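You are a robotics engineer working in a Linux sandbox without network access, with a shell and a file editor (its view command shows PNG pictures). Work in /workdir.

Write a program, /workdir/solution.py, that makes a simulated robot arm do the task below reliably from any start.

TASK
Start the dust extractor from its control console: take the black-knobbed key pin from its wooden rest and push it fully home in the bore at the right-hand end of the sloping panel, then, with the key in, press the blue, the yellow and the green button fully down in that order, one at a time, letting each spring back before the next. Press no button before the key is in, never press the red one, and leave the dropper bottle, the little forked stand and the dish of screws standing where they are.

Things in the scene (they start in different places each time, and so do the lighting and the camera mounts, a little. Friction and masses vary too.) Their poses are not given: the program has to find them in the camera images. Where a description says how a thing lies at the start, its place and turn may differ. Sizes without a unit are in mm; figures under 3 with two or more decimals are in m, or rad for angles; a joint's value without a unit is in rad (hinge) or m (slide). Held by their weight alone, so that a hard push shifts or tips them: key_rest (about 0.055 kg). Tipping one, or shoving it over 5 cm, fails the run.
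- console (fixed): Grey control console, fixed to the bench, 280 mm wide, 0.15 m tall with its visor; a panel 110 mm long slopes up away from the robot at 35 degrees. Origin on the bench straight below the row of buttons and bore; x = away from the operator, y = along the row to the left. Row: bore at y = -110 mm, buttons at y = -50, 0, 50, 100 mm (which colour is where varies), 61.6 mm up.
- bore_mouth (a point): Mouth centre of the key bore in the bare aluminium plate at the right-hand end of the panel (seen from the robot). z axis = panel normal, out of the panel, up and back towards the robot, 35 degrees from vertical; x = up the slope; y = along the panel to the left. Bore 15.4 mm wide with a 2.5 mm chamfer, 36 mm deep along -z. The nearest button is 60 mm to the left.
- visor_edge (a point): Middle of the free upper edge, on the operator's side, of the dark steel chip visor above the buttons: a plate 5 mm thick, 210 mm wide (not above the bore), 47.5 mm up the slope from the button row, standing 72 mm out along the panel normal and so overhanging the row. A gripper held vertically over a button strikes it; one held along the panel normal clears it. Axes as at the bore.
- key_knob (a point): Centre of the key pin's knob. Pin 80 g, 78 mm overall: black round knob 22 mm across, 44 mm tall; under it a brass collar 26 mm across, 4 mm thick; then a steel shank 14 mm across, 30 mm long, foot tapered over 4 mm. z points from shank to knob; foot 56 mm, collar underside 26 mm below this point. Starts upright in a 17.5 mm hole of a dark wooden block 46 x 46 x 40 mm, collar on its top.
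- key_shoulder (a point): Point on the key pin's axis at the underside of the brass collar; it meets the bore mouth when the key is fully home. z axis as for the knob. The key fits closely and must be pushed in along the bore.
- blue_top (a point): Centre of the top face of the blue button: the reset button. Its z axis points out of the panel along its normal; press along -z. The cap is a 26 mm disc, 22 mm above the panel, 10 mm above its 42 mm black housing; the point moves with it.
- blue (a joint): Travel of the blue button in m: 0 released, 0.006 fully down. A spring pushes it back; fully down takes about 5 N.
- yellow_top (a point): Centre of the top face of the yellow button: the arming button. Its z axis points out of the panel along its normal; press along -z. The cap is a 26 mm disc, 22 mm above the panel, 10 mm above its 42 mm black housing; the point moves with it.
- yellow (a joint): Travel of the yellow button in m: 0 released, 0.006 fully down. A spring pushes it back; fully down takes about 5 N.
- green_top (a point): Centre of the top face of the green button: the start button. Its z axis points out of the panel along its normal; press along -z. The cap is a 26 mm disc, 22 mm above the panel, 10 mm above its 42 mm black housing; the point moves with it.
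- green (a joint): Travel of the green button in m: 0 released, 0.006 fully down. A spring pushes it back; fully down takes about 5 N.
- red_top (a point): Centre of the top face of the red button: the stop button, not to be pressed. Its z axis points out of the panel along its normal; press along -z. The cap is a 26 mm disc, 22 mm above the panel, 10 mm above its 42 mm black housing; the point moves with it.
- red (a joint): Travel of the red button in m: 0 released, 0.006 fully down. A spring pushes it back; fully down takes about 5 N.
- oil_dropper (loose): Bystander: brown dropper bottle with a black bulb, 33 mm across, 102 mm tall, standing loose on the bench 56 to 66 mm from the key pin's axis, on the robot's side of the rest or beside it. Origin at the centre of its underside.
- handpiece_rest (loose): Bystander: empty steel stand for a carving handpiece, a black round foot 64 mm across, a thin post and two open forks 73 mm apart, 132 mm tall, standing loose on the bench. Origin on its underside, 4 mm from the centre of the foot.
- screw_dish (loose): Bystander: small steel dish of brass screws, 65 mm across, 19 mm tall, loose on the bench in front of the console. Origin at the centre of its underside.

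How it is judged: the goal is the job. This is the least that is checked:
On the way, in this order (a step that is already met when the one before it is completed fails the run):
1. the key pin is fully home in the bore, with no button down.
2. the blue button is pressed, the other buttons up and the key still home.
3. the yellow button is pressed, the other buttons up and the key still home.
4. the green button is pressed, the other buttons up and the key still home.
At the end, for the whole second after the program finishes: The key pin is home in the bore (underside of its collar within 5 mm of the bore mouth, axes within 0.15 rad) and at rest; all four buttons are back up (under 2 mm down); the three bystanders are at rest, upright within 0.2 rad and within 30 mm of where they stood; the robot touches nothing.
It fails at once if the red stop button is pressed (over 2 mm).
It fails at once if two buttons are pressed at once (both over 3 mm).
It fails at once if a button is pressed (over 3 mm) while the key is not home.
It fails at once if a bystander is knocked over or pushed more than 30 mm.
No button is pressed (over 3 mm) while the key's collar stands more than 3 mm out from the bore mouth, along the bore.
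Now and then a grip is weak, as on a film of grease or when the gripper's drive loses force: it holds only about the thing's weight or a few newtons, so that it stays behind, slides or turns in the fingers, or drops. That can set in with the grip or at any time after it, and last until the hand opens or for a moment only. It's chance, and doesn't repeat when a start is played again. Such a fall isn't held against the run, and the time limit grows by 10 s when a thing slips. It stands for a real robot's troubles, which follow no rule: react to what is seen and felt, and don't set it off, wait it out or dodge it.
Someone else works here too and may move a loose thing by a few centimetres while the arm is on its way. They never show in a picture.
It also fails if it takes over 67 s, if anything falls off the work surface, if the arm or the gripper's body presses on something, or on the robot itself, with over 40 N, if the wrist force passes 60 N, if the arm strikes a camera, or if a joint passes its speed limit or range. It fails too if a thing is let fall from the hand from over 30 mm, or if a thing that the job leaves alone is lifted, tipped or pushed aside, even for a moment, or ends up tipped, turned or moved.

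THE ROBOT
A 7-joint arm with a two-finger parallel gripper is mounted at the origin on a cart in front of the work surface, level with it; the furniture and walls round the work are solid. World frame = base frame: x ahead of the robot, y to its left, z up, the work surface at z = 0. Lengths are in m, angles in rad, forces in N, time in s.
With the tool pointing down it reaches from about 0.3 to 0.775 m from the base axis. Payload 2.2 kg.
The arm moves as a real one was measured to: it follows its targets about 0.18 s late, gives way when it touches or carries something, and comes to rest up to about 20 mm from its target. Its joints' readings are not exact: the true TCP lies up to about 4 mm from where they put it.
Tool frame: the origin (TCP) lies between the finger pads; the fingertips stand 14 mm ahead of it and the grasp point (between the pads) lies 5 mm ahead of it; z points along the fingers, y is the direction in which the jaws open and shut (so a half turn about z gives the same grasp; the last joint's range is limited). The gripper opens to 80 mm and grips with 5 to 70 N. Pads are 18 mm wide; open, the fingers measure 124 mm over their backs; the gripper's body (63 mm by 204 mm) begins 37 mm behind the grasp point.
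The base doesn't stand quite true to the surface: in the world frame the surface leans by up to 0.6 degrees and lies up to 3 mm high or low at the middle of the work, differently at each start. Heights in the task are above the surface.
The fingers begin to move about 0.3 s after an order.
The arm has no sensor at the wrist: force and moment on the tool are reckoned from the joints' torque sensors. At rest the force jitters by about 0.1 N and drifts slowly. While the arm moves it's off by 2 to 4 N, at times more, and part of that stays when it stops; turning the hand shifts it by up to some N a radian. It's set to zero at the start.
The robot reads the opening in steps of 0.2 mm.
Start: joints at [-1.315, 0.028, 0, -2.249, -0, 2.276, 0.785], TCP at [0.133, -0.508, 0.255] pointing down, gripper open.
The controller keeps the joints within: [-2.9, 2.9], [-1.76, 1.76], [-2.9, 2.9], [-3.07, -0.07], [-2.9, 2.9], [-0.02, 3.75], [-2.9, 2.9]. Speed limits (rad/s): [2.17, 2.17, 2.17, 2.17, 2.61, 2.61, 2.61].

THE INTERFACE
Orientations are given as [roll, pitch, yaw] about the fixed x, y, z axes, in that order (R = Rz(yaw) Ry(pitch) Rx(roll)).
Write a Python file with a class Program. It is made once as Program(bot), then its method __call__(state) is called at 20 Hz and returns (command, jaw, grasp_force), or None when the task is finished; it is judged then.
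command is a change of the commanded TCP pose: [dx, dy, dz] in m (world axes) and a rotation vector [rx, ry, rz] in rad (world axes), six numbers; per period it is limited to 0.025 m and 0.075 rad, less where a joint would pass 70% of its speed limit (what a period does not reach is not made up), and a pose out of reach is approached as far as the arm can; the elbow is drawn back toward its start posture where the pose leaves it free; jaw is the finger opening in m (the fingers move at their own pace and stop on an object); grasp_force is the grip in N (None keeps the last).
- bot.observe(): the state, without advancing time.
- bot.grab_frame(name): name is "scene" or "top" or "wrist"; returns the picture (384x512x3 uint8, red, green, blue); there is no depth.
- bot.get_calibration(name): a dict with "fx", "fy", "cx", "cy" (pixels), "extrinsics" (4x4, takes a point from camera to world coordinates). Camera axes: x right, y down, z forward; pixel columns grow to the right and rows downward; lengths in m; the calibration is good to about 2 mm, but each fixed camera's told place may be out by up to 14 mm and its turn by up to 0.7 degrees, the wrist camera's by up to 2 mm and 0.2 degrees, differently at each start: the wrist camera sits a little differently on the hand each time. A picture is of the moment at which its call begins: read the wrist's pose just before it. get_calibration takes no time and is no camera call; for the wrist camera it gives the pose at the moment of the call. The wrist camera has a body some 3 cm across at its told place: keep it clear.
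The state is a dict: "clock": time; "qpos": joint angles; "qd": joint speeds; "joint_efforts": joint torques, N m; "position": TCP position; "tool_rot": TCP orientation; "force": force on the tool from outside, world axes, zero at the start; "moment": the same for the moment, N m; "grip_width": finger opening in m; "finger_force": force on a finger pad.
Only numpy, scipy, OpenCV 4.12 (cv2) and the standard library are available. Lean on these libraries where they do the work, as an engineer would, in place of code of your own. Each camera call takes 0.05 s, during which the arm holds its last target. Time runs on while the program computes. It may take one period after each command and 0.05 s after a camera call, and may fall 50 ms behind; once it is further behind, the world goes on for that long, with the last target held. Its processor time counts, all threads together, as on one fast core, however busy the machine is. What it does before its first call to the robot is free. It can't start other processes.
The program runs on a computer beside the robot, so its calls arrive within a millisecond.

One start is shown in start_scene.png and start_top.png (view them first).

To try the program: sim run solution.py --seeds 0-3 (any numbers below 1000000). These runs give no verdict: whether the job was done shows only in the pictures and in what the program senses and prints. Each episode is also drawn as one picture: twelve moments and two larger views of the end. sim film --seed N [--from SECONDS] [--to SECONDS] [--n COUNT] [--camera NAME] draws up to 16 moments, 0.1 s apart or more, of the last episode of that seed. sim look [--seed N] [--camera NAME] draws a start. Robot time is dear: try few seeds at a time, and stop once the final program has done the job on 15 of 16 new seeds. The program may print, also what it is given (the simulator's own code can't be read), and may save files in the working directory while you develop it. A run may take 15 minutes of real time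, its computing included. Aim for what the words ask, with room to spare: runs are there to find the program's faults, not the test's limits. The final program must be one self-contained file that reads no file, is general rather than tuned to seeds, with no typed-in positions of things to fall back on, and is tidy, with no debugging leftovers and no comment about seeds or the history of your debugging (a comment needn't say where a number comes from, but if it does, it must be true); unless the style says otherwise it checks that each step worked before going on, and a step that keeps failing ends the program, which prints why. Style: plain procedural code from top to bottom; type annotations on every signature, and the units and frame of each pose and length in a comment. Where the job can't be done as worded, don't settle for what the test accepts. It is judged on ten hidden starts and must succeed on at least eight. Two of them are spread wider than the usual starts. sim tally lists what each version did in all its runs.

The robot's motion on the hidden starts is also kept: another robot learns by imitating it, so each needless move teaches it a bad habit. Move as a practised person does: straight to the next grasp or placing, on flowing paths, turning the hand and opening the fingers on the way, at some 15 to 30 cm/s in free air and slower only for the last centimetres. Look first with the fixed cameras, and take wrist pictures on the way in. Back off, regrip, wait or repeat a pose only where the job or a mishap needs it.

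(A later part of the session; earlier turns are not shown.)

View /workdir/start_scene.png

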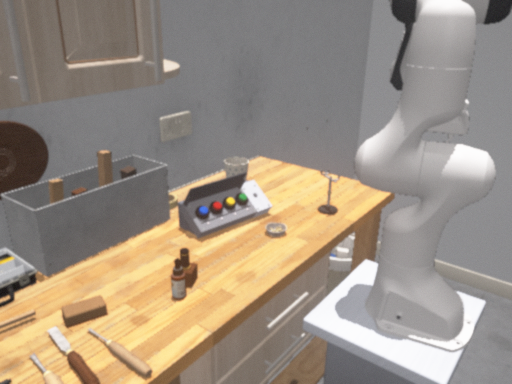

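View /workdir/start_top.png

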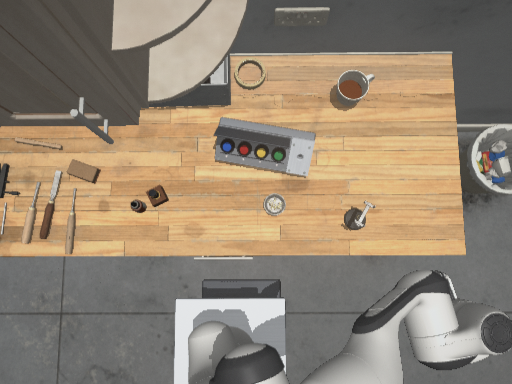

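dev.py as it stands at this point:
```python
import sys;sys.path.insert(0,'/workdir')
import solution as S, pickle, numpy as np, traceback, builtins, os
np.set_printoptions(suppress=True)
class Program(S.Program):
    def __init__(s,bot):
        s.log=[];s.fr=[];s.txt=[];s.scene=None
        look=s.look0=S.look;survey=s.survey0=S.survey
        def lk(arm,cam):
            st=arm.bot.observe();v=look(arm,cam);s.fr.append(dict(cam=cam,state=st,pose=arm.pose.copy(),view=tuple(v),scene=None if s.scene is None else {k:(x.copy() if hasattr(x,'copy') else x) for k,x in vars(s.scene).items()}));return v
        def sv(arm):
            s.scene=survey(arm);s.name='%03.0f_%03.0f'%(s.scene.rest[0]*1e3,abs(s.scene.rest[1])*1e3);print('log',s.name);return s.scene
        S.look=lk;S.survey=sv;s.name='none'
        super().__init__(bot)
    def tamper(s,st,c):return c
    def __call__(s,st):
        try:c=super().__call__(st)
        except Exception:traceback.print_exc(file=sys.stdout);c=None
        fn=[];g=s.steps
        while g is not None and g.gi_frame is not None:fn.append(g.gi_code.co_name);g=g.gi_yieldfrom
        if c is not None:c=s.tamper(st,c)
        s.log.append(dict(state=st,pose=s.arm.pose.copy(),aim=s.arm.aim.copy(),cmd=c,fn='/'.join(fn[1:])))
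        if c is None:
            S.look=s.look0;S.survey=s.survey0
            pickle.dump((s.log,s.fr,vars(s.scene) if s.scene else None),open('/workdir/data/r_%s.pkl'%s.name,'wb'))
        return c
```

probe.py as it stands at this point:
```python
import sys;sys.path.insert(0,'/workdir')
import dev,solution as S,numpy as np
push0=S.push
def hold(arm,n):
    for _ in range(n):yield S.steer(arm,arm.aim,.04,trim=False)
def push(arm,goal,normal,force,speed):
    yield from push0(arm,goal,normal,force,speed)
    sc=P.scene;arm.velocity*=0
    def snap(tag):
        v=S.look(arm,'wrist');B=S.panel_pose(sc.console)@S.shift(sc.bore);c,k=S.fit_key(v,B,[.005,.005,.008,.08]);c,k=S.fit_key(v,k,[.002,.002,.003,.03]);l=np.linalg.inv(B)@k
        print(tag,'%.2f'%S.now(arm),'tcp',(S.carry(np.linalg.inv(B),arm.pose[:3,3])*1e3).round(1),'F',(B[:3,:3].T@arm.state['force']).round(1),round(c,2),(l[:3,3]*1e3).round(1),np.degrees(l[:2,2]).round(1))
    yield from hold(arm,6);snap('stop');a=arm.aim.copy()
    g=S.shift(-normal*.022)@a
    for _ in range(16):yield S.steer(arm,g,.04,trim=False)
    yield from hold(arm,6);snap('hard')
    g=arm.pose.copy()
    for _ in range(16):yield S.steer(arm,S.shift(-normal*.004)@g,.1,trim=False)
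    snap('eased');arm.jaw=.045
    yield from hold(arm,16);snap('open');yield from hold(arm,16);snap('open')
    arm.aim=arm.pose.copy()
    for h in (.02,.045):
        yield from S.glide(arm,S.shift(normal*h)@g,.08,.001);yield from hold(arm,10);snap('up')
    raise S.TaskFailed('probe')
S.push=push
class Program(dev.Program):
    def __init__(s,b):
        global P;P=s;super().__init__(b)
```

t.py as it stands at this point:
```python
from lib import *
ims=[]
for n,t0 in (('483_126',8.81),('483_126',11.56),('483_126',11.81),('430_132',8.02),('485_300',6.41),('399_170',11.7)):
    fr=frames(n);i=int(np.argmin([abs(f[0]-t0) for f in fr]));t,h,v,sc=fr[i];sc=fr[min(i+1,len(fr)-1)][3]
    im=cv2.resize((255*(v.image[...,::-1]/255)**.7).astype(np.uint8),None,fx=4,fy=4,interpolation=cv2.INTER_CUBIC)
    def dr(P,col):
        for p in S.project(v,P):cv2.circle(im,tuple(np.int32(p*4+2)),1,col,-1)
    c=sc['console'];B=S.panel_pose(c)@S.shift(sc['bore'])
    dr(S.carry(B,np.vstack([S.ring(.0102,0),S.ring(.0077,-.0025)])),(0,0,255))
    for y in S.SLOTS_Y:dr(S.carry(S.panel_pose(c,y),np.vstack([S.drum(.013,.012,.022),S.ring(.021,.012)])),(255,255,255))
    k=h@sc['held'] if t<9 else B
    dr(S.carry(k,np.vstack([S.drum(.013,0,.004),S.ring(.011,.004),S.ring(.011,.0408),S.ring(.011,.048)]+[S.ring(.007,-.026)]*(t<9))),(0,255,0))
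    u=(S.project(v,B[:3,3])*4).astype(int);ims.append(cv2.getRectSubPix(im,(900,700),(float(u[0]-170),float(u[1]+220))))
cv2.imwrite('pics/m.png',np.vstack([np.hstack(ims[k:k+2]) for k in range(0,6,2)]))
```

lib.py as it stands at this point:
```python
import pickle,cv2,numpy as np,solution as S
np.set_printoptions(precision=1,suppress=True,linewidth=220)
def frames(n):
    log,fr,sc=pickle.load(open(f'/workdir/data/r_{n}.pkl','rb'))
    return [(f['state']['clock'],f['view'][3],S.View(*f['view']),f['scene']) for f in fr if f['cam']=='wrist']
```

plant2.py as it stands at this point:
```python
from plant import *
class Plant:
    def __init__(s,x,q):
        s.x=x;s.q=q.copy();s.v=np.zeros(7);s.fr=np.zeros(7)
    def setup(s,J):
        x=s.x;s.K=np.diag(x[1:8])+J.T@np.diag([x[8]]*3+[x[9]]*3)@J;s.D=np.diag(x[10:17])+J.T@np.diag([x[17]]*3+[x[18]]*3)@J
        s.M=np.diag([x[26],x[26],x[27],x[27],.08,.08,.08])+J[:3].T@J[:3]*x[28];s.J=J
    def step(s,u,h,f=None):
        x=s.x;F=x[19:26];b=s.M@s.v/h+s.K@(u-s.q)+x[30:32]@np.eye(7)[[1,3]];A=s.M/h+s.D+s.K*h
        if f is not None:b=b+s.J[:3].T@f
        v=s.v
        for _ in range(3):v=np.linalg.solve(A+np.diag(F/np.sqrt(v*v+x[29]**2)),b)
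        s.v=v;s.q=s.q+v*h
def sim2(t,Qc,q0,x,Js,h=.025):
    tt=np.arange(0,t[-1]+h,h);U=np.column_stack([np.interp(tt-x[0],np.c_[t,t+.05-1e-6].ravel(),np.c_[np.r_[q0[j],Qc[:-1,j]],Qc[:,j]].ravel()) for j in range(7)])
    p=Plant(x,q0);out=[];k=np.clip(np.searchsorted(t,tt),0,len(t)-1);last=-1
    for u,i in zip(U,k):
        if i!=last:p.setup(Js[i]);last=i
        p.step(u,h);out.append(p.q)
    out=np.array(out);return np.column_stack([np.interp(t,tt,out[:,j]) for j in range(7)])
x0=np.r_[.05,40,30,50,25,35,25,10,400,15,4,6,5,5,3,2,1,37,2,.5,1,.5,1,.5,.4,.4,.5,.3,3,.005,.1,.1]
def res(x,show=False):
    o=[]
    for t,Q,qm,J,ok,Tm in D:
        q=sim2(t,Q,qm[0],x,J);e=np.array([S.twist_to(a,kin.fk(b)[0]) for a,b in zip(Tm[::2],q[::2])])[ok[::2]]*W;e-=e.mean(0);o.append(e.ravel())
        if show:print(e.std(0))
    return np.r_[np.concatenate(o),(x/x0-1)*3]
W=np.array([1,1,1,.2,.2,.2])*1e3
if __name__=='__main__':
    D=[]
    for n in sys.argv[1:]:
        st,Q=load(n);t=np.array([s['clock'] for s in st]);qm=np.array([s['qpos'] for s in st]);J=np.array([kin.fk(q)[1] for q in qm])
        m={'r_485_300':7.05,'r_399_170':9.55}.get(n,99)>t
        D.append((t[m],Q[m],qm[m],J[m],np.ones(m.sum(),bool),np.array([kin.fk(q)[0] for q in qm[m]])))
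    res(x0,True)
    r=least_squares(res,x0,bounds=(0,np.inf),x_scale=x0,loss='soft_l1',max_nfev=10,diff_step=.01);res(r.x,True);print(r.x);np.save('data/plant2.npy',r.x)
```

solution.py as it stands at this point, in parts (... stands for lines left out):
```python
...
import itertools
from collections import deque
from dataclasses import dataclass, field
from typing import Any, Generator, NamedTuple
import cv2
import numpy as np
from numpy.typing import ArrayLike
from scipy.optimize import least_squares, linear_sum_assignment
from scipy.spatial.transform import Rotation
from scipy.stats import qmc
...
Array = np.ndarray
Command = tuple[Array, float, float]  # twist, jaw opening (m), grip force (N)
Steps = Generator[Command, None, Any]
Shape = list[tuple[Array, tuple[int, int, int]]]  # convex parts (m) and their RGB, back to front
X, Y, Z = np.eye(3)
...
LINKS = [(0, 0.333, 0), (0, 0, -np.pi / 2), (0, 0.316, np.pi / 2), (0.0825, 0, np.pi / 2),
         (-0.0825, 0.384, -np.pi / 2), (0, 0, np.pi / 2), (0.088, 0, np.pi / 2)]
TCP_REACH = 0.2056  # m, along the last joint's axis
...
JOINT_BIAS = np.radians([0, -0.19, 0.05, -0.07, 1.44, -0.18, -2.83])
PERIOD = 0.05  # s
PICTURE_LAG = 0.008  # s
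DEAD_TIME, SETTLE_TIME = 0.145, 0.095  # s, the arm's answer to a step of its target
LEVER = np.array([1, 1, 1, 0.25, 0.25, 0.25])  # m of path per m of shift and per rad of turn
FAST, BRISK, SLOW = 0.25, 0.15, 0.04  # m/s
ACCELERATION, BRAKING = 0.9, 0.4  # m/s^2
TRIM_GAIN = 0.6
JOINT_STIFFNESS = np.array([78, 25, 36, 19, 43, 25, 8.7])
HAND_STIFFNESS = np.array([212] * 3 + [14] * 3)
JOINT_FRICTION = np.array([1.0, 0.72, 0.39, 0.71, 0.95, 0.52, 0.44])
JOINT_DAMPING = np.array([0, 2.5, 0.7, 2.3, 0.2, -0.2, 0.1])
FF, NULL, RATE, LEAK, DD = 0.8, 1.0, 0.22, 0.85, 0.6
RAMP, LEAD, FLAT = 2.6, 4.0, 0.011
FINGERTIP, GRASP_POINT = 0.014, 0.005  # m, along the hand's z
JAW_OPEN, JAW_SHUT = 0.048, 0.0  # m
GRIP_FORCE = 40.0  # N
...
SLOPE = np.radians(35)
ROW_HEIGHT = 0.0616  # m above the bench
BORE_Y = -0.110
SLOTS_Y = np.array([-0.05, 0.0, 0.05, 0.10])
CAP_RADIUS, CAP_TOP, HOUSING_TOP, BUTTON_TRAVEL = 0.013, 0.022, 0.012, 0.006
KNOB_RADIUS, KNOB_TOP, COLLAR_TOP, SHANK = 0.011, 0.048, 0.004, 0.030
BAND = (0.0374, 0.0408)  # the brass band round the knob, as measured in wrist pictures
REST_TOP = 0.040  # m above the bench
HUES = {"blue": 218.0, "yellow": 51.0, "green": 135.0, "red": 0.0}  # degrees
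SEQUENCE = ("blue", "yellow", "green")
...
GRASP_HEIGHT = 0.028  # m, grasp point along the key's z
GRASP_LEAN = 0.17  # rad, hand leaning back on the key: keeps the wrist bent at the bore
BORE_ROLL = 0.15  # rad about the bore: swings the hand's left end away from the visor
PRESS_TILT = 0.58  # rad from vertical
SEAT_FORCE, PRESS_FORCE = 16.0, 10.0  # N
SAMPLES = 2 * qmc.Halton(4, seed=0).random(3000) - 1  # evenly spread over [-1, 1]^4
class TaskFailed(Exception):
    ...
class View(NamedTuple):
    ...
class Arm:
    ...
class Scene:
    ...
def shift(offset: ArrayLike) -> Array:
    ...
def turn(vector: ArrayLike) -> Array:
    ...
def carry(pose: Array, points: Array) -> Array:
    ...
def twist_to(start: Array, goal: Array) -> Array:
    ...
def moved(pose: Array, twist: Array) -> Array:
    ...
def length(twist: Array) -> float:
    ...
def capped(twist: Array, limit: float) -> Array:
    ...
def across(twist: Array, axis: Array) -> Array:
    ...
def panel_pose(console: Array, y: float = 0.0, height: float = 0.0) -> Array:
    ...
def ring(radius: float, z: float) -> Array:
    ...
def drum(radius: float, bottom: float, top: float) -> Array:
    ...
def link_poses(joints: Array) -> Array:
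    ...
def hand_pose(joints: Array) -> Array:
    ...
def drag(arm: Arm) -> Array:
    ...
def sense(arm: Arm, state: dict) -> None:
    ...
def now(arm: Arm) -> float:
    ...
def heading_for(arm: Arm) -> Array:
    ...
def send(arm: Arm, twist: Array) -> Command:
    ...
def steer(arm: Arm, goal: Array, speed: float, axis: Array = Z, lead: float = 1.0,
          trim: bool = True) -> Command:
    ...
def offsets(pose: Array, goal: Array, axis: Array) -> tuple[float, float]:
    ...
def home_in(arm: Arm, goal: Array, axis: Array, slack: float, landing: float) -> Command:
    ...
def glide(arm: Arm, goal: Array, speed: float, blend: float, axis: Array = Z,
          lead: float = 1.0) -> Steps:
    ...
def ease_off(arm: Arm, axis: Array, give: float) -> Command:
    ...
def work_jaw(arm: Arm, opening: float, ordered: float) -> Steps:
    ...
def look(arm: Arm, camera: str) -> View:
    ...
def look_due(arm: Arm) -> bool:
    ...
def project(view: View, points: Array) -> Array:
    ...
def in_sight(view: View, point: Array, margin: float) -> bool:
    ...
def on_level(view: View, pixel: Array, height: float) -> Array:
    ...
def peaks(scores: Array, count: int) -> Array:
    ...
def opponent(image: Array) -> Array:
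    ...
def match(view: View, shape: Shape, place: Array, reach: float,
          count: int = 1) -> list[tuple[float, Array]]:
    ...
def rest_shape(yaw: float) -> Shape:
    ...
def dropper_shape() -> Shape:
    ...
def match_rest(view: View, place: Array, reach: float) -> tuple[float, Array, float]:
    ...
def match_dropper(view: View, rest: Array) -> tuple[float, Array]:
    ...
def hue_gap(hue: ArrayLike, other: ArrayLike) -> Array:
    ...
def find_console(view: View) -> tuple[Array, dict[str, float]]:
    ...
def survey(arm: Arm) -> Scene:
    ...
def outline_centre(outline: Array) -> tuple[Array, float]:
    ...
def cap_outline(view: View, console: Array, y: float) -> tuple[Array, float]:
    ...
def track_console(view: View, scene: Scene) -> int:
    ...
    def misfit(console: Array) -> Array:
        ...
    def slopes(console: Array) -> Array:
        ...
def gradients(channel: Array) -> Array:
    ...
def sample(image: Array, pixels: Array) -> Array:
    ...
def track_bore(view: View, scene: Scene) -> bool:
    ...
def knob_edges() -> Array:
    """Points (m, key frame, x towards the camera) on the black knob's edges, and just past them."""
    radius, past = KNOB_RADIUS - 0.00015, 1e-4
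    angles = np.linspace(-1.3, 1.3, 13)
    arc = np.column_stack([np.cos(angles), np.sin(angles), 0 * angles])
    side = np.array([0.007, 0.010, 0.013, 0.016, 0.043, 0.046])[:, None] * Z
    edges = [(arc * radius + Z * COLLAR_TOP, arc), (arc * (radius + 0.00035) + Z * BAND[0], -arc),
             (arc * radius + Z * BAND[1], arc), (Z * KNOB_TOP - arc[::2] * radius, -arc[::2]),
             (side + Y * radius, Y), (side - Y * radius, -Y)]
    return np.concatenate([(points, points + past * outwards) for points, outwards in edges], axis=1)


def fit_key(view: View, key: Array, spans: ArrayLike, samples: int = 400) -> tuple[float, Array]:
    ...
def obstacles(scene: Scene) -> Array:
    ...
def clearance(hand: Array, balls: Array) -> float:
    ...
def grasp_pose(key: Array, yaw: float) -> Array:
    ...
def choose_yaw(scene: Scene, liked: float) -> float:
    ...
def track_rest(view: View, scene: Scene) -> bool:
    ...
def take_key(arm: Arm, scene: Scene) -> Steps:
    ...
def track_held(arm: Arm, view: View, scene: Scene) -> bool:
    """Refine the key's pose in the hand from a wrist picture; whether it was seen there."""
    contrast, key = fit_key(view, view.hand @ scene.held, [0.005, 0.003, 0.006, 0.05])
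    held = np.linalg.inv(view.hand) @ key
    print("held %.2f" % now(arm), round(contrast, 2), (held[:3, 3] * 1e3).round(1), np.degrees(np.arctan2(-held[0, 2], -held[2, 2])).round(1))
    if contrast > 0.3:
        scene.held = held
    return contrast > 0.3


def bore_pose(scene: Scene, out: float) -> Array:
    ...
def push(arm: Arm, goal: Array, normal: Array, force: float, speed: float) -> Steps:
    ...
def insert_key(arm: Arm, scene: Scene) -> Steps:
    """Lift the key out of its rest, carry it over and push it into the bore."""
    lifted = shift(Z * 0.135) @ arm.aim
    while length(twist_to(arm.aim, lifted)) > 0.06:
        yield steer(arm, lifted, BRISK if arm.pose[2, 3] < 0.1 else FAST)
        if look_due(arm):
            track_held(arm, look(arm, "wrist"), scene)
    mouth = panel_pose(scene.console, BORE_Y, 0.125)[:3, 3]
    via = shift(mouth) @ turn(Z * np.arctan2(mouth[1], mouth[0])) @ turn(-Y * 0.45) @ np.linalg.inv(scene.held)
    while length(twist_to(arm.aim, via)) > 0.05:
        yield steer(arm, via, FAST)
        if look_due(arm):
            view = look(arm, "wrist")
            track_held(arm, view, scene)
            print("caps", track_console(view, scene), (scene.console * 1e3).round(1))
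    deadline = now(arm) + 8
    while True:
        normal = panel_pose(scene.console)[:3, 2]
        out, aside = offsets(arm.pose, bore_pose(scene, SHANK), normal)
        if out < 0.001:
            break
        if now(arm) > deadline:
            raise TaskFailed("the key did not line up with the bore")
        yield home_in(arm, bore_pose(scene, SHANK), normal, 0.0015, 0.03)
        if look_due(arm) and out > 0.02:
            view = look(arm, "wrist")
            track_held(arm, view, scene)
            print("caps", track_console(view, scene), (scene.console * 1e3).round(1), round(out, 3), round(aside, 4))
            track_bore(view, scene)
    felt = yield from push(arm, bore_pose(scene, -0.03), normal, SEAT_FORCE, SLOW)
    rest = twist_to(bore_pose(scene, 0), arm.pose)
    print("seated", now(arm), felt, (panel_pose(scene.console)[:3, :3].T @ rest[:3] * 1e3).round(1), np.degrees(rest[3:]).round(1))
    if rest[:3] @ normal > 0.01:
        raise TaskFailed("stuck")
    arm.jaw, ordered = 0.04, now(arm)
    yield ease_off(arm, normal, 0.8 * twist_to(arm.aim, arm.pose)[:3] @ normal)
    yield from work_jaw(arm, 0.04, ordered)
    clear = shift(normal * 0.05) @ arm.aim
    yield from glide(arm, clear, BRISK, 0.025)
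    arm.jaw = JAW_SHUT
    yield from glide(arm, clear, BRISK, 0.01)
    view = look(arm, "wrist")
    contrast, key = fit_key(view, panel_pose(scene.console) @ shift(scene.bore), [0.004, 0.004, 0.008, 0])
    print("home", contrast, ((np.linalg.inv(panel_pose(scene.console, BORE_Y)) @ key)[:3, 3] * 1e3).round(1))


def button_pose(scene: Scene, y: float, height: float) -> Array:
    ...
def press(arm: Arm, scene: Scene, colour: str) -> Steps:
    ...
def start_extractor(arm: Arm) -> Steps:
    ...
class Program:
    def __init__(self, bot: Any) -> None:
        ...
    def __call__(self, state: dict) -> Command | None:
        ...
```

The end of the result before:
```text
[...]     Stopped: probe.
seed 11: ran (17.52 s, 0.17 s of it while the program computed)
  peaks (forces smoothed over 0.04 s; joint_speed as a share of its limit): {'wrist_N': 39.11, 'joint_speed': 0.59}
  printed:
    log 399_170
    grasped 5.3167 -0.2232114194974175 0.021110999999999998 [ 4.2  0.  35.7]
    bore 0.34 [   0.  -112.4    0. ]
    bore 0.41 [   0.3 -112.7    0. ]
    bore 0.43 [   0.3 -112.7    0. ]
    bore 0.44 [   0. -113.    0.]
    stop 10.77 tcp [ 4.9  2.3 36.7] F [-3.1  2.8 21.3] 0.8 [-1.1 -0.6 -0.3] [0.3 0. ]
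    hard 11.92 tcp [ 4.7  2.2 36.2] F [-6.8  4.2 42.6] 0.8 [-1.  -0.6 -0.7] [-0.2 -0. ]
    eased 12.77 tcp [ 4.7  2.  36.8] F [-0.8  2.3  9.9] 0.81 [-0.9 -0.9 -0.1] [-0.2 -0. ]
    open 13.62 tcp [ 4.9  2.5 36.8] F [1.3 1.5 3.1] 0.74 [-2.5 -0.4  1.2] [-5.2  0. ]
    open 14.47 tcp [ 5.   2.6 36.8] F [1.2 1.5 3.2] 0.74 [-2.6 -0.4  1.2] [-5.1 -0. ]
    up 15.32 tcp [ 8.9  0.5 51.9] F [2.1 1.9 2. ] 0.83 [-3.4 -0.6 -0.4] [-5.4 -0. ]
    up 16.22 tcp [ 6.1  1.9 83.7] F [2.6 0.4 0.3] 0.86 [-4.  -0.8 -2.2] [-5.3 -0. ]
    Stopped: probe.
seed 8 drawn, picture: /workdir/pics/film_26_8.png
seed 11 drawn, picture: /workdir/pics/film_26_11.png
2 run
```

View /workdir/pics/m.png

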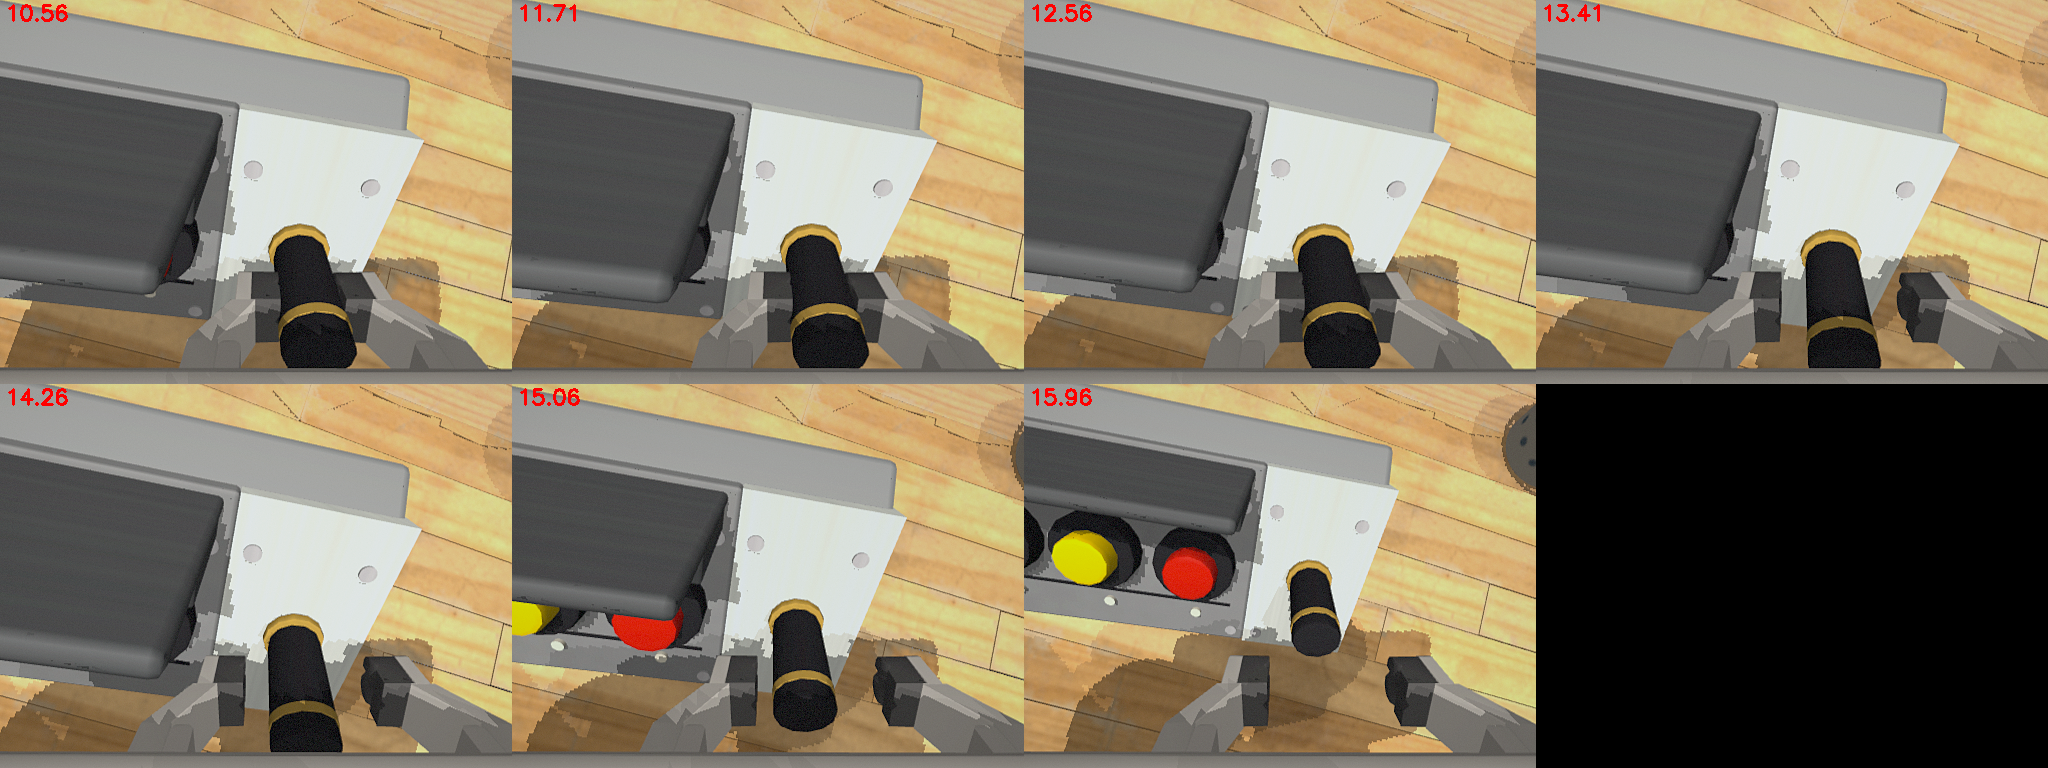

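```bash
cd /workdir; cat > probe.py <<'E'
import sys;sys.path.insert(0,'/workdir')
import dev,solution as S,numpy as np
push0=S.push
def push(arm,goal,normal,force,speed):
    sc=P.scene;B=S.panel_pose(sc.console)@S.shift(sc.bore);Bi=np.linalg.inv(B);R=B[:3,:3]
    foot=lambda:(S.carry(Bi@arm.pose@sc.held,np.array([0,0,-.03]))*1e3).round(1)
    for d in ([0,0],[2,0],[-2,0],[0,2],[0,-2],[3.5,0],[-3.5,0],[0,3.5],[0,-3.5],[-5,0],[0,-5]):
        o=S.shift(R@np.r_[d,0]/1e3)
        yield from S.glide(arm,S.shift(normal*.004)@o@S.bore_pose(sc,.03) if foot()[2]>0 else S.shift(normal*(.006-foot()[2]/1e3))@arm.pose,.06,.001)
        for _ in range(8):yield S.steer(arm,arm.aim,.06)
        for _ in range(16):yield S.steer(arm,o@S.bore_pose(sc,.034),.06)
        f0=arm.state['force'].copy();tr=[]
        for i in range(50):
            yield S.steer(arm,o@S.bore_pose(sc,.0),.02,trim=foot()[2]>-1)
            F=R.T@(arm.state['force']-f0)
            if i%4==0 and foot()[2]<0:tr.append('%s%s'%(foot(),F.round(0)))
            if F[2]>14 or foot()[2]<-11:break
        print('try',d,'end',foot(),F.round(1),' '.join(tr[:4]))
        yield S.ease_off(arm,normal,S.twist_to(arm.aim,arm.pose)[:3]@normal)
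    raise S.TaskFailed('probe')
S.push=push
class Program(dev.Program):
    def __init__(s,b):
        global P;P=s;super().__init__(b)
E
sim run probe.py --seeds 5,2 | grep -v -E "^    (rest|held|caps|bore)"
```

```text
seed 5: ran (36.08 s, 0.17 s of it while the program computed)
  peaks (forces smoothed over 0.04 s; joint_speed as a share of its limit): {'wrist_N': 15.52, 'joint_speed': 0.6}
  printed:
    log 430_132
    grasped 5.175 -0.12135200057076441 0.021110999999999998 [ 4.   0.  35.8]
    try [0, 0] end [ -2.1  -0.8 -11.9] [-0.7 -0.5  1.9] [-3.8  0.1 -0.2][ 0. -1.  2.] [-2.4 -0.  -6.4][-0. -1.  3.] [ -2.1  -0.8 -11.9][-1. -1.  2.]
    try [2, 0] end [ 3.4 -0.3 -3.3] [-3.2 -0.  14.5] [ 3.  -0.2 -3.3][-3.  1. 12.] [ 3.3 -0.3 -3.3][-3. -0. 13.] [ 3.4 -0.3 -3.3][-3. -0. 13.]
    try [-2, 0] end [-6.   1.1 -3.4] [ 0.5  1.9 19.2] [-6.   1.7 -0.5][1. 1. 1.]
    try [0, 2] end [ 0.3  2.8 -3.2] [-0.3  0.5 22.1] [ 0.3  2.8 -3.2][-0.  0. 22.]
    try [0, -2] end [ -1.8  -2.  -11.2] [ 0.7 -0.5  1.1] [-2.3 -1.7 -6.5][-1. -1.  2.]
    try [3.5, 0] end [ 3.5  0.1 -3.2] [-1.5  0.7 15.3] [ 3.5  0.  -3.2][-1.  1. 14.]
    try [-3.5, 0] end [ -2.7  -0.8 -11.8] [1.5 0.2 0.6] [-4.9  0.2 -1.8][0. 1. 1.] [-2.8 -0.9 -8.1][0. 1. 0.]
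    try [0, 3.5] end [ 0.6  3.9 -3.2] [ 0.5  0.8 23.5] [ 0.9  4.  -1.7][1. 0. 0.]
    try [0, -3.5] end [ -2.1  -2.2 -11.1] [-0.7 -0.6  2.9] [-2.5 -2.7 -6.5][-0. -1.  2.]
    try [-5, 0] end [-5.  -0.1 -3.9] [-2.5 -0.7 14.1] [-6.1 -0.1 -2.8][-1. -1.  1.] [-5.3 -0.1 -3.7][-2. -1. 10.] [-5.2 -0.1 -3.7][-2. -1. 11.]
    try [0, -5] end [ -2.2  -2.4 -11.5] [0.2 1.  3.1] [-0.  -3.8 -4. ][1. 1. 3.] [-2.4 -2.4 -9.2][1. 1. 3.]
    Stopped: probe.
seed 2: ran (34.12 s, 0.17 s of it while the program computed)
  peaks (forces smoothed over 0.04 s; joint_speed as a share of its limit): {'wrist_N': 13.66, 'joint_speed': 0.43}
  printed:
    log 485_300
    grasped 4.0667 -0.19623681181693256 0.021110999999999998 [ 2.5  0.  35.3]
    try [0, 0] end [ -2.4  -0.6 -11.6] [ 0.2 -0.   2.4] [-3.3  0.7 -5.6][ 0. -0.  2.] [ -2.4  -0.6 -11.6][ 0. -0.  2.]
    try [2, 0] end [ 3.3 -0.5 -3.3] [-1.8  1.9 14.4] [ 3.  -0.2 -3.3][-2.  1. 12.]
    try [-2, 0] end [-5.8  1.5 -3.4] [-0.7  2.8 14.6] [-6.2  1.6 -0.7][ 0. -0.  0.]
    try [0, 2] end [ 0.2  2.7 -3.2] [ 0.9  1.1 16.2] [ 0.2  2.7 -3.2][ 1.  1. 16.]
    try [0, -2] end [ -1.9  -1.6 -11.2] [-0.3  0.5  2.5] [-2.7 -1.3 -6.2][-0.  1.  3.]
    try [3.5, 0] end [ 3.6 -0.1 -3.1] [-0.3  0.1 14.1] [ 3.6  0.  -3.2][ 0.  0. 12.]
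    try [-3.5, 0] end [ -2.8  -0.4 -12. ] [ 0.3 -0.2  4.1] [-4.8  1.  -2. ][ 0. -0.  3.] [-2.8 -0.4 -8.2][ 0. -0.  4.]
    try [0, 3.5] end [ 0.9  3.5 -3.2] [-1.6  1.6 14. ] [ 1.4  3.7 -0.8][-1.  0. -0.] [ 0.9  3.5 -3.2][-2.  2. 13.]
    try [0, -3.5] end [ -2.   -1.7 -12. ] [0.3 3.3 0.5] [-3.1 -2.4 -6. ][-0.  2.  2.] [ -2.   -1.7 -12. ][0. 3. 1.]
    try [-5, 0] end [ -3.   -0.9 -12. ] [-0.8  0.1  0.8] [-5.5 -0.4 -3.3][-1.  0.  3.] [-3.  -1.  -7.8][-1.  1.  1.] [ -3.   -0.9 -12. ][-1.  0.  1.]
    try [0, -5] end [ 0.6 -5.1 -3.3] [ 0.4  0.6 21.7] 
    Stopped: probe.
seed 2 drawn, picture: /workdir/pics/film_28_2.png
seed 5 drawn, picture: /workdir/pics/film_28_5.png
2 run
```

```bash
cd /workdir; cat > t.py <<'E'
from lib import *
import io,contextlib
for rad,b in ((.01085,(.0374,.0408)),(.0106,(.0365,.0398)),(.0106,(.0374,.0408)),(.0106,(.037,.0403))):
  S.KNOB_RADIUS=rad+.00015;S.BAND=b;print(rad,b)
  for n in ('430_132','485_300','483_126','399_170'):
    log,_,sc=pickle.load(open(f'data/r_{n}.pkl','rb'));H=[];C=[]
    for t,h,v,s in frames(n):
        if s['held'][2,2]<0 and t<9:c,k=S.fit_key(v,h@sc['held'],[.004,.003,.006,.05]);c,k=S.fit_key(v,k,[.002,.001,.002,.02]);H.append(np.linalg.inv(h)@k);C.append(c)
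    held=np.mean(H[-5:],0);Bi=np.linalg.inv(S.panel_pose(sc['console'])@S.shift(sc['bore']))
    F=np.array([S.carry(Bi@l['pose']@held,np.array([0,0,-.03])) for l in log if 'push' in l['fn']])*1e3
    m=(F[:,2]<-7)&(F[:,2]>-20)
    print(' ',n,'%.3f'%np.mean(C),held[:3,3]*1e3,'%.1f'%np.degrees(-np.arcsin(held[0,2])),'in bore',F[m,:2].mean(0),F[m,:2].min(0),F[m,:2].max(0),'deepest',F[:,2].min().round(1))
E
python3 t.py
python3 - <<'E'
s=open('/workdir/plant2.py').read()
s=s.replace("def sim2(t,Qc,q0,x,Js,h=.025):","def sim2(t,Qc,q0,x,Js,Fs=None,h=.025):").replace("p.step(u,h);out","p.step(u,h,Fs[i]);out").replace("for t,Q,qm,J,ok,Tm in D:","for t,Q,qm,J,ok,Tm,Fs in D:").replace("q=sim2(t,Q,qm[0],x,J)","q=sim2(t,Q,qm[0],x,J,Fs)")
s=s.replace("""        m={'r_485_300':7.05,'r_399_170':9.55}.get(n,99)>t
""","""        from scipy.ndimage import median_filter
        Fm=np.array([s['force'] for s in st]);Fs=Fm-median_filter(Fm,(61,1));Fs[np.linalg.norm(Fs,axis=1)<6]=0;ok=np.convolve(np.abs(Fs).sum(1),np.ones(9),'same')==0
        m={'r_483_126':10.1,'r_399_170':10.2}.get(n,26)>t
""").replace("np.ones(m.sum(),bool),np.array([kin.fk(q)[0] for q in qm[m]])))","ok[m],np.array([kin.fk(q)[0] for q in qm[m]]),Fs[m]))")
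s=s.replace("e-=e.mean(0);o.append(e.ravel())","e-=e.mean(0);o.append(e.ravel());o.append((e[3:]-e[:-3]).ravel())")
s=s.replace("r=least_squares(res,x0,","r=least_squares(res,np.maximum(np.load('data/plant2.npy'),x0*.3),workers=__import__('multiprocessing').Pool(4).map,")
open('/workdir/plant2.py','w').write(s)
E
cp data/plant2.npy data/plant2a.npy; time OMP_NUM_THREADS=1 python3 plant2.py ex_0.485 r_430_132 r_485_300 r_399_170 r_483_126
```

```text
0.01085 (0.0374, 0.0408)
  430_132 0.718 [ 4.3  1.5 35. ] 10.0 in bore [-2.2 -1.5] [-3.  -2.5] [-1.2 -0.6] deepest -14.5
  485_300 0.747 [ 2.2  1.3 35.6] 10.8 in bore [-2.3 -1. ] [-3.2 -2.2] [-0.9 -0.1] deepest -15.0
  483_126 0.732 [ 5.4  0.2 32.1] 10.4 in bore [ 0.1 -3.2] [-1.3 -5.8] [1. 0.] deepest -31.9
  399_170 0.821 [ 2.5  1.7 38.8] 10.8 in bore [ 3.3 -1.1] [-0.2 -2.8] [6.  0.8] deepest -32.4
0.0106 (0.0365, 0.0398)
  430_132 0.713 [ 6.3  0.9 31.1] 9.4 in bore [-0.  -0.4] [-0.8 -1.4] [0.9 0.4] deepest -11.1
  485_300 0.710 [ 4.   0.7 32.1] 10.4 in bore [-0.2 -0.1] [-1.1 -0.8] [1.  0.7] deepest -11.9
  483_126 0.708 [ 7.3 -0.4 28.4] 9.7 in bore [ 2.2 -2.3] [ 0.7 -4.8] [3.1 0.9] deepest -28.6
  399_170 0.794 [ 3.4  1.7 38.3] 12.4 in bore [ 5.1 -0.7] [ 1.6 -2.4] [7.8 1.2] deepest -32.0
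0.0106 (0.0374, 0.0408)
  430_132 0.717 [ 5.9  0.9 31.9] 8.4 in bore [-1.1 -0.6] [-1.9 -1.6] [-0.2  0.2] deepest -11.8
  485_300 0.725 [ 3.   1.  34.4] 10.3 in bore [-1.6 -0.6] [-2.5 -1.4] [-0.2  0.2] deepest -14.0
  483_126 0.709 [ 6.2 -0.  31. ] 9.9 in bore [ 0.7 -2.8] [-0.7 -5.4] [1.7 0.4] deepest -31.0
  399_170 0.799 [ 3.4  1.4 37.7] 10.4 in bore [ 4.3 -0.8] [ 0.8 -2.3] [6.8 1.2] deepest -31.4
0.0106 (0.037, 0.0403)
  430_132 0.715 [ 6.   0.9 31.7] 8.9 in bore [-0.6 -0.6] [-1.4 -1.6] [0.3 0.3] deepest -11.6
  485_300 0.715 [ 3.1  1.1 34.5] 11.1 in bore [-1.1 -0.6] [-2.  -1.4] [0.3 0.2] deepest -14.1
  483_126 0.701 [ 7.  -0.3 29.3] 9.7 in bore [ 1.8 -2.6] [ 0.3 -5. ] [2.6 0.7] deepest -29.4
  399_170 0.798 [ 3.4  1.5 38. ] 11.4 in bore [ 4.6 -0.7] [ 1.1 -2.3] [7.3 1.2] deepest -31.7
ex_0.485 max scale 1.1491112745767433
r_430_132 max scale 1
r_485_300 max scale 1.0068032640282782
r_399_170 max scale 1
r_483_126 max scale 1.7456131420800851
[1.304 1.467 1.584 0.892 1.128 1.213]
[1.835 3.135 2.25  1.059 1.267 0.916]
[1.548 1.465 2.229 0.83  1.246 1.211]
[1.641 5.251 3.21  1.503 1.585 0.895]
[1.765 4.754 3.255 1.324 1.457 1.451]
[0.967 0.654 1.015 0.579 0.925 0.556]
[1.988 1.131 1.325 0.608 0.752 0.824]
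[1.078 0.687 0.979 0.519 0.645 0.478]
[1.373 1.787 1.898 0.719 0.763 0.68 ]
[1.565 1.712 1.948 0.681 0.763 1.024]
[  0.081 111.238  41.093  47.702  33.418  51.059  39.181  14.113 289.003  13.528   9.922   7.741   5.166   6.699   5.39    3.527   1.665  19.963   1.732   1.55    1.061   0.476   1.126   0.996
   0.848   0.538   0.932   0.227   2.976   0.001   0.      0.   ]

real	0m22.902s
user	1m9.402s
sys	0m0.220s
```

```bash
cd /workdir; python3 - <<'E'
s=open('solution.py').read()
s=s.replace("    return np.concatenate([(points, points + past","    return 0.98 * np.concatenate([(points, points + past")
s=s.replace("    yield from glide(arm, clear, BRISK, 0.01)\n","    yield from glide(arm, clear, BRISK, 0.004)\n")
s=s.replace("contrast, key = fit_key(view, panel_pose(scene.console) @ shift(scene.bore), [0.004, 0.004, 0.008, 0])","contrast, key = fit_key(view, panel_pose(scene.console) @ shift(scene.bore) @ turn(-Y * 0.07), [0.004, 0.004, 0.008, 0.05])")
s=s.replace("((np.linalg.inv(panel_pose(scene.console, BORE_Y)) @ key)[:3, 3] * 1e3)","(((np.linalg.inv(panel_pose(scene.console)) @ key)[:3, 3] - scene.bore) * 1e3)")
s=s.replace('''    if contrast > 0.3:
        scene.held''','''    if arm.state["grip_width"] < 0.015:
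        raise TaskFailed("lost")
    if contrast > 0.3:
        scene.held''')
open('solution.py','w').write(s)
E
sim run dev.py --seeds 16-31 > out.txt; python3 - <<'E'
import re
for blk in open('/workdir/out.txt').read().split('\nseed '):
    L=[l.strip() for l in blk.split('\n')]
    if 'ran' not in L[0]:continue
    print('==',L[0],L[1][-45:])
    r=[l for l in L if l.startswith('rest')];h=[l for l in L if l.startswith('held')]
    for l in L[3:]:
        if l.startswith(('caps','bore')):continue
        if l in r[1:-1] or l in h[1:-1]:continue
        print('   ',l)
E
```

```text
== seed 16: ran (18.86 s, 0.11 s of it while the program computed) mit): {'wrist_N': 20.33, 'joint_speed': 0.66}
    log 433_159
    rest 0.81 0.79 [440.3 169.9  -0. ] [439.8 172.3  39. ]
    rest 0.68 0.58 [438.2 168.7  -0. ] [439.1 168.5  42.9]
    grasped 5.3083 -0.0836367719866304 0.021110999999999998 [ 3.1  0.  35. ]
    held 5.41 0.64 [ 3.5  0.5 34.3] 10.4
    held 8.66 0.78 [ 3.9  0.4 33.9] 10.7
    seated 10.0083 17.27991748364483 [0.6 0.  0.9] [-0.3  0.   0.2]
    home 0.780704098551388 [-1.8 -0.1  0.1]
    blue 13.1083 19.69450808841884 [-0.3 -0.4 -7.9] [-0.1 -0.  -0.1]
    yellow 14.7583 16.833435966694893 [-0.4 -3.5 -8.1] [-0.1  0.  -0.3]
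    green 16.9083 19.047057923189488 [-0.7  3.8 -7.3] [ 0.  -0.1  0.2]
== 17: ran (1.35 s) limit): {'wrist_N': 0.04, 'joint_speed': 0.0}
    Stopped: no row of four buttons in the top picture.
== 18: ran (16.37 s, 0.17 s of it while the program computed) mit): {'wrist_N': 18.99, 'joint_speed': 0.55}
    log 399_350
    rest 0.79 0.75 [ 396.5 -362.2   -0. ] [ 397.1 -360.    37. ]
    rest 0.67 0.77 [ 393.  -364.6   -0. ] [ 393.4 -364.1   43. ]
    grasped 3.7167 -0.20938539295349406 0.021110999999999998 [ 3.2  0.  35.5]
    held 3.82 0.73 [ 3.7  1.1 35.2] 11.4
    held 6.32 0.73 [ 3.8  1.1 35.1] 11.4
    seated 7.7667 16.69256392116419 [-0.  -0.3  0.1] [-0.3  0.   0.4]
    home 0.679021761456977 [-2.5 -0.9 -0.3]
    blue 10.5167 19.205111334749763 [ 0.1  0.8 -8.4] [ 0.1 -0.  -0.2]
    yellow 12.7667 18.135994201229032 [ 0.3 -1.  -7.9] [-0.1 -0.2 -0.3]
    green 14.4167 12.560232503801686 [-0.9  1.4 -8. ] [0.1 0.1 0.1]
== 19: ran (18.22 s, 0.28 s of it while the program computed) imit): {'wrist_N': 15.4, 'joint_speed': 0.38}
    log 436_226
    rest 0.76 0.52 [427.3 214.1  -0. ] [426.9 219.   37. ]
    rest 0.78 0.66 [425.8 210.9  -0. ] [424.9 210.7  39.6]
    grasped 5.375 -0.4260215451069272 0.021110999999999998 [ 4.   0.  35.6]
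    held 5.47 0.78 [ 4.4  0.1 33.7] 11.0
    held 8.47 0.79 [ 4.5 -0.  33.2] 10.7
    seated 9.925 17.126617482125624 [-0.5 -0.9  0.2] [-0.2  0.   0.2]
    home 0.6671251747986223 [-2.4 -0.4  2.4]
    blue 12.675 17.327989274386177 [ 0.  -1.9 -8.2] [-0.2 -0.1 -0.2]
    yellow 14.625 15.162217368233675 [-0.1 -2.9 -7.4] [-0.2 -0.1 -0.1]
    green 16.275 14.69768743106751 [-1.2 -1.5 -6.9] [-0.1  0.1 -0. ]
== 20: ran (17.57 s, 0.28 s of it while the program computed) mit): {'wrist_N': 18.75, 'joint_speed': 0.49}
    log 459_406
    rest 0.62 0.59 [ 460.5 -390.4   -0. ] [ 459.8 -390.7   43. ]
    rest 0.69 0.62 [ 458.7 -390.5   -0. ] [ 459.2 -390.5   43. ]
    grasped 4.175 0.03527947359359162 0.021110999999999998 [ 4.1  0.  33.5]
    held 4.28 0.61 [ 5.8  1.  31.2] 11.2
    held 7.28 0.61 [ 5.4  1.1 31.6] 11.3
    seated 8.725 16.216131421365677 [ 0.4 -0.4  1.1] [-0.7 -0.   1.3]
    home 0.685894141956994 [-1.5  0.2  0.4]
    blue 12.025 16.68895873127239 [ 0.6 -0.5 -7.5] [ 0.   0.  -0.1]
    yellow 13.975 18.798366239514973 [-0.3  1.6 -6.9] [ 0.4  0.  -0.4]
    green 15.625 18.89547052788042 [-0.5 -3.  -7.2] [-0.3  0.   0. ]
== 21: ran (19.6 s, 0.15 s of it while the program computed) mit): {'wrist_N': 20.24, 'joint_speed': 0.64}
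    log 442_213
    rest 0.69 0.82 [427.5 197.2  -0. ] [427.1 199.   37.3]
    rest 0.73 0.78 [426.8 195.9  -0. ] [427.2 195.9  40.8]
    grasped 5.65 0.23596222903611824 0.021110999999999998 [ 6.  0. 34.]
    held 5.75 0.76 [ 6.7  0.7 32.5] 10.1
    held 9.50 0.85 [ 6.9  0.6 32.7] 10.7
    seated 11.0 17.87467848141549 [ 0.1 -0.7  0.6] [-0.3 -0.   0.8]
    home 0.876971306436893 [-2.2 -0.1 -0.1]
    blue 14.1 18.870724419942395 [ 0.  -1.1 -7.3] [-0.1 -0.  -0.2]
    yellow 15.75 11.330332621170951 [-0.2 -3.5 -7.5] [-0.2 -0.1 -0.3]
    green 17.65 11.250913695125918 [-0.7  2.2 -6.8] [ 0.1 -0.  -0.2]
== 22: ran (16.63 s, 0.08 s of it while the program computed) mit): {'wrist_N': 26.28, 'joint_speed': 0.66}
    log 455_295
    rest 0.82 0.87 [ 458.  -293.6   -0. ] [ 458.9 -291.6   38.5]
    rest 0.69 0.77 [ 459.1 -292.5   -0. ] [ 458.1 -292.1   40.7]
    grasped 4.1833 0.06016825115501103 0.021110999999999998 [ 5.6  0.  33. ]
    held 4.28 0.75 [ 5.7  1.  34.2] 11.1
    held 7.03 0.78 [ 3.4  0.9 36.8] 7.1
    seated 8.3833 16.310958441148056 [ 0.2  0.1 -0.4] [-0.7 -0.   0.8]
    home 0.8688466623060436 [-2.3 -0.  -1.2]
    blue 11.2333 26.285555151041557 [ 0.3 -0.9 -6.1] [-0.3 -0.  -0.1]
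    yellow 12.8333 13.874756702433494 [-0.8  3.4 -5.5] [0.  0.1 0.1]
    green 14.6833 11.785966840481535 [-0.7 -1.1 -6. ] [-0.1 -0.1 -0.2]
== 23: ran (20.27 s, 0.23 s of it while the program computed) mit): {'wrist_N': 20.41, 'joint_speed': 0.68}
    log 458_214
    rest 0.53 0.1 [454.7 202.3  -0. ] [450.3 207.3  43. ]
    rest 0.65 0.82 [450.6 222.8  -0. ] [451.6 222.9  43. ]
    grasped 5.525 -0.21736940144631073 0.021110999999999998 [ 3.7  0.  34.6]
    held 5.62 0.72 [ 4.4  1.  33.9] 10.9
    held 9.62 0.57 [-0.4  0.7 36.4] 2.6
    seated 11.275 18.20677822456012 [2.3 0.4 1.1] [-0.3 -0.4 -0.1]
    home 0.8190163534749167 [-2.   0.2 -0.3]
    blue 14.425 18.21030566569891 [ 2.   0.7 -8.5] [ 0.  -0.3 -0. ]
    yellow 16.125 16.682444434349186 [-0.2 -4.1 -8.7] [ 0.   0.1 -0.3]
    green 18.325 14.142909505135403 [-0.8  3.5 -8. ] [ 0.2 -0.1 -0.1]
== 24: ran (17.57 s, 0.17 s of it while the program computed) mit): {'wrist_N': 22.92, 'joint_speed': 0.63}
    log 440_328
    rest 0.55 0.35 [ 439.6 -358.2   -0. ] [ 438.5 -363.2   37. ]
    rest 0.65 0.64 [ 452.3 -346.3   -0. ] [ 452.7 -346.8   39.4]
    grasped 4.0667 -1.0766430146454858e-15 0.021110999999999998 [ 5.9  0.  33.9]
    held 4.17 0.59 [ 7.9 -1.3 31.1] 9.3
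    held 6.92 0.75 [ 6.3 -0.6 34.9] 11.5
    seated 8.6167 16.821038338902447 [-1.1 -1.6 -1.7] [-0.3 -0.   1.3]
    home 0.8224881146556254 [-3.  -0.4 -2.1]
    blue 11.8667 16.747138220959286 [-0.4 -1.6 -5.3] [-0.2  0.  -0.2]
    yellow 14.0167 21.32045631520866 [ 0.   3.  -5.9] [-0.  -0.1  0.1]
    green 15.6167 20.697120109407912 [-1.2 -2.6 -5.7] [-0.3 -0.1  0.1]
== 25: ran (16.72 s, 0.17 s of it while the program computed) mit): {'wrist_N': 23.21, 'joint_speed': 0.58}
    log 427_331
    rest 0.5 0.4 [ 422.8 -340.6    0. ] [ 426.9 -345.6   37.1]
    rest 0.71 0.88 [ 436.6 -329.2    0. ] [ 438.6 -328.8   42.9]
    grasped 4.0167 -0.08051741500977638 0.021110999999999998 [ 5.6  0.  33.7]
    held 4.12 0.82 [ 5.7 -0.4 33.9] 10.8
    held 6.87 0.81 [ 5.3 -0.4 34. ] 10.2
    seated 8.3167 17.351990258751385 [-0.3 -1.3  0.2] [-0.3 -0.2  1.3]
    home 0.8735655805302097 [-2.  -0.3 -0. ]
    blue 11.2167 22.457049006574646 [ 0.2 -0.5 -6.7] [-0.2 -0.  -0.1]
    yellow 13.1167 17.580572883794996 [-0.7 -1.1 -7.3] [-0.1 -0.  -0.1]
    green 14.7667 15.138913170792165 [-0.4  2.6 -6.9] [ 0.1 -0.1 -0.1]
== 26: ran (7.67 s, 0.22 s of it while the program computed) imit): {'wrist_N': 3.01, 'joint_speed': 0.25}
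    log 345_246
    rest 0.84 0.47 [359.5 238.6  -0. ] [357.4 243.4  37. ]
    rest 0.64 0.73 [360.7 239.2  -0. ] [358.  237.4  37. ]
    grasped 5.7667 0.41891510621379435 0.021110999999999998 [ 2.9  0.  34.6]
    held 5.87 0.68 [ 3.1  0.6 33.8] 10.8
    held 6.37 0.21 [ 3.  -0.1 31. ] 7.4
    Stopped: lost.
== 27: ran (18.11 s, 0.16 s of it while the program computed) mit): {'wrist_N': 22.46, 'joint_speed': 0.49}
    log 399_317
    rest 0.79 0.84 [ 389.3 -315.1   -0. ] [ 390.7 -313.3   37. ]
    rest 0.69 0.77 [ 391.4 -313.8   -0. ] [ 390.8 -314.5   41.2]
    grasped 4.2083 0.3241001707653298 0.021110999999999998 [ 5.1  0.  34.7]
    held 4.31 0.74 [ 5.6  2.  36.3] 12.0
    held 7.31 0.82 [ 5.6  2.  36.2] 12.0
    seated 9.0083 16.79630692807793 [ 0.2 -0.3 -2.6] [-0.5  0.   0.8]
    home 0.8820347033188571 [-2.6 -0.  -1.6]
    blue 12.0583 19.800903849165113 [ 0.5 -2.9 -5.6] [-0.1  0.1 -0.3]
    yellow 14.0083 19.205695149048413 [-0.9  0.7 -6. ] [-0.1  0.3  0.2]
    green 16.1583 15.954836498879295 [-0.8 -4.1 -5.3] [-0.2  0.1 -0.4]
== 28: ran (16.12 s, 0.17 s of it while the program computed) mit): {'wrist_N': 19.09, 'joint_speed': 0.65}
    log 426_289
    rest 0.64 0.47 [ 423.6 -316.6   -0. ] [ 428.4 -311.6   43. ]
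    rest 0.71 0.73 [ 427.4 -307.    -0. ] [ 427.9 -307.4   43. ]
    grasped 3.925 -0.2232114194974188 0.021110999999999998 [ 3.1  0.  35.3]
    held 4.03 0.6 [ 3.2 -0.2 36.1] 11.1
    held 6.53 0.73 [ 3.5 -0.3 35.7] 11.1
    seated 7.925 16.893462000511203 [-0.1 -0.2 -0. ] [-0.2 -0.1  0. ]
    home 0.8387963713861563 [-2.1 -0.1 -1.2]
    blue 10.975 20.483042838795946 [ 1.5 -0.9 -5.5] [ 0.1 -0.2  0.1]
    yellow 12.575 19.87927039389505 [-0.8  2.4 -5.6] [-0.  -0.1  0.3]
    green 14.175 18.222871312650383 [-0.8  2.7 -5.6] [ 0.1 -0.2  0.2]
== 29: ran (16.67 s, 0.12 s of it while the program computed) mit): {'wrist_N': 19.32, 'joint_speed': 0.47}
    log 386_274
    rest 0.79 0.61 [ 388.6 -276.8   -0. ] [ 391.2 -271.8   40. ]
    rest 0.7 0.71 [ 387.7 -278.3   -0. ] [ 387.8 -278.    42.4]
    grasped 3.9167 -0.12135200057076258 0.021110999999999998 [ 5.4  0.  33.5]
    held 4.02 0.75 [ 5.9  1.  31. ] 11.1
    held 6.52 0.76 [ 6.   1.  30.8] 11.1
    seated 7.9667 17.552193574327354 [ 0.4 -0.7  2.1] [-0.4 -0.1  1.4]
    home 0.6300686874419301 [-0.6  0.4  4.9]
    blue 11.1167 16.996224884018257 [ 0.5  0.2 -8.2] [ 0.  -0.1 -0.1]
    yellow 13.0667 18.197640102906817 [-0.4  3.5 -7.1] [ 0.5  0.2 -0.4]
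    green 14.7167 16.15930620206363 [-1.  -3.7 -7.7] [ 0.   0.5 -0.1]
== 30: ran (17.32 s, 0.23 s of it while the program computed) mit): {'wrist_N': 21.06, 'joint_speed': 0.67}
    log 409_275
    rest 0.84 0.61 [ 419.6 -269.9   -0. ] [ 420.7 -267.    37. ]
    rest 0.8 0.72 [ 419.9 -270.8   -0. ] [ 418.  -271.4   38.5]
    grasped 4.175 0.06127289758690879 0.021110999999999998 [ 4.4  0.  33.8]
    held 4.28 0.68 [ 5.   0.8 32.3] 11.5
    held 6.78 0.77 [ 4.9  0.8 32.1] 11.3
    seated 8.375 19.24154216748582 [-0.3 -0.8  1.1] [-0.5 -0.   1.2]
    home 0.6759426451114303 [-1.7  0.1  2.7]
    blue 11.625 13.12067715622376 [-1.  -2.5 -6.3] [-0.2  0.1 -0.2]
    yellow 13.775 18.32483721311705 [-0.6  2.7 -5.3] [ 0.1 -0.1  0.2]
    green 15.375 16.698239766507484 [-0.9 -2.6 -5.7] [-0.1 -0.1 -0.3]
== 31: ran (16.69 s, 0.14 s of it while the program computed) mit): {'wrist_N': 20.98, 'joint_speed': 0.55}
    log 430_365
    rest 0.75 0.77 [ 415.1 -374.    -0. ] [ 416.6 -372.4   37. ]
    rest 0.66 0.67 [ 416.2 -371.7   -0. ] [ 416.1 -372.2   40.8]
    grasped 3.8917 -0.02409172342492049 0.021110999999999998 [ 6.   0.  34.6]
    held 3.99 0.63 [ 6.8  2.3 35.3] 11.9
    held 6.74 0.79 [ 6.8  2.2 35. ] 11.6
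    seated 8.3917 17.242030360461595 [-0.2 -0.8 -0.8] [-0.4 -0.1  1.3]
    home 0.7886945087229019 [-1.6 -0.  -0.9]
    blue 11.4417 17.450397611329564 [ 0.3 -1.1 -6.3] [-0.1 -0.  -0.2]
    yellow 13.0917 19.784002136654145 [-0.5  2.9 -6.5] [ 0.1 -0.2 -0.1]
    green 14.7417 17.245825239475064 [-0.4  2.4 -6.6] [ 0.4 -0.1 -0.3]
```

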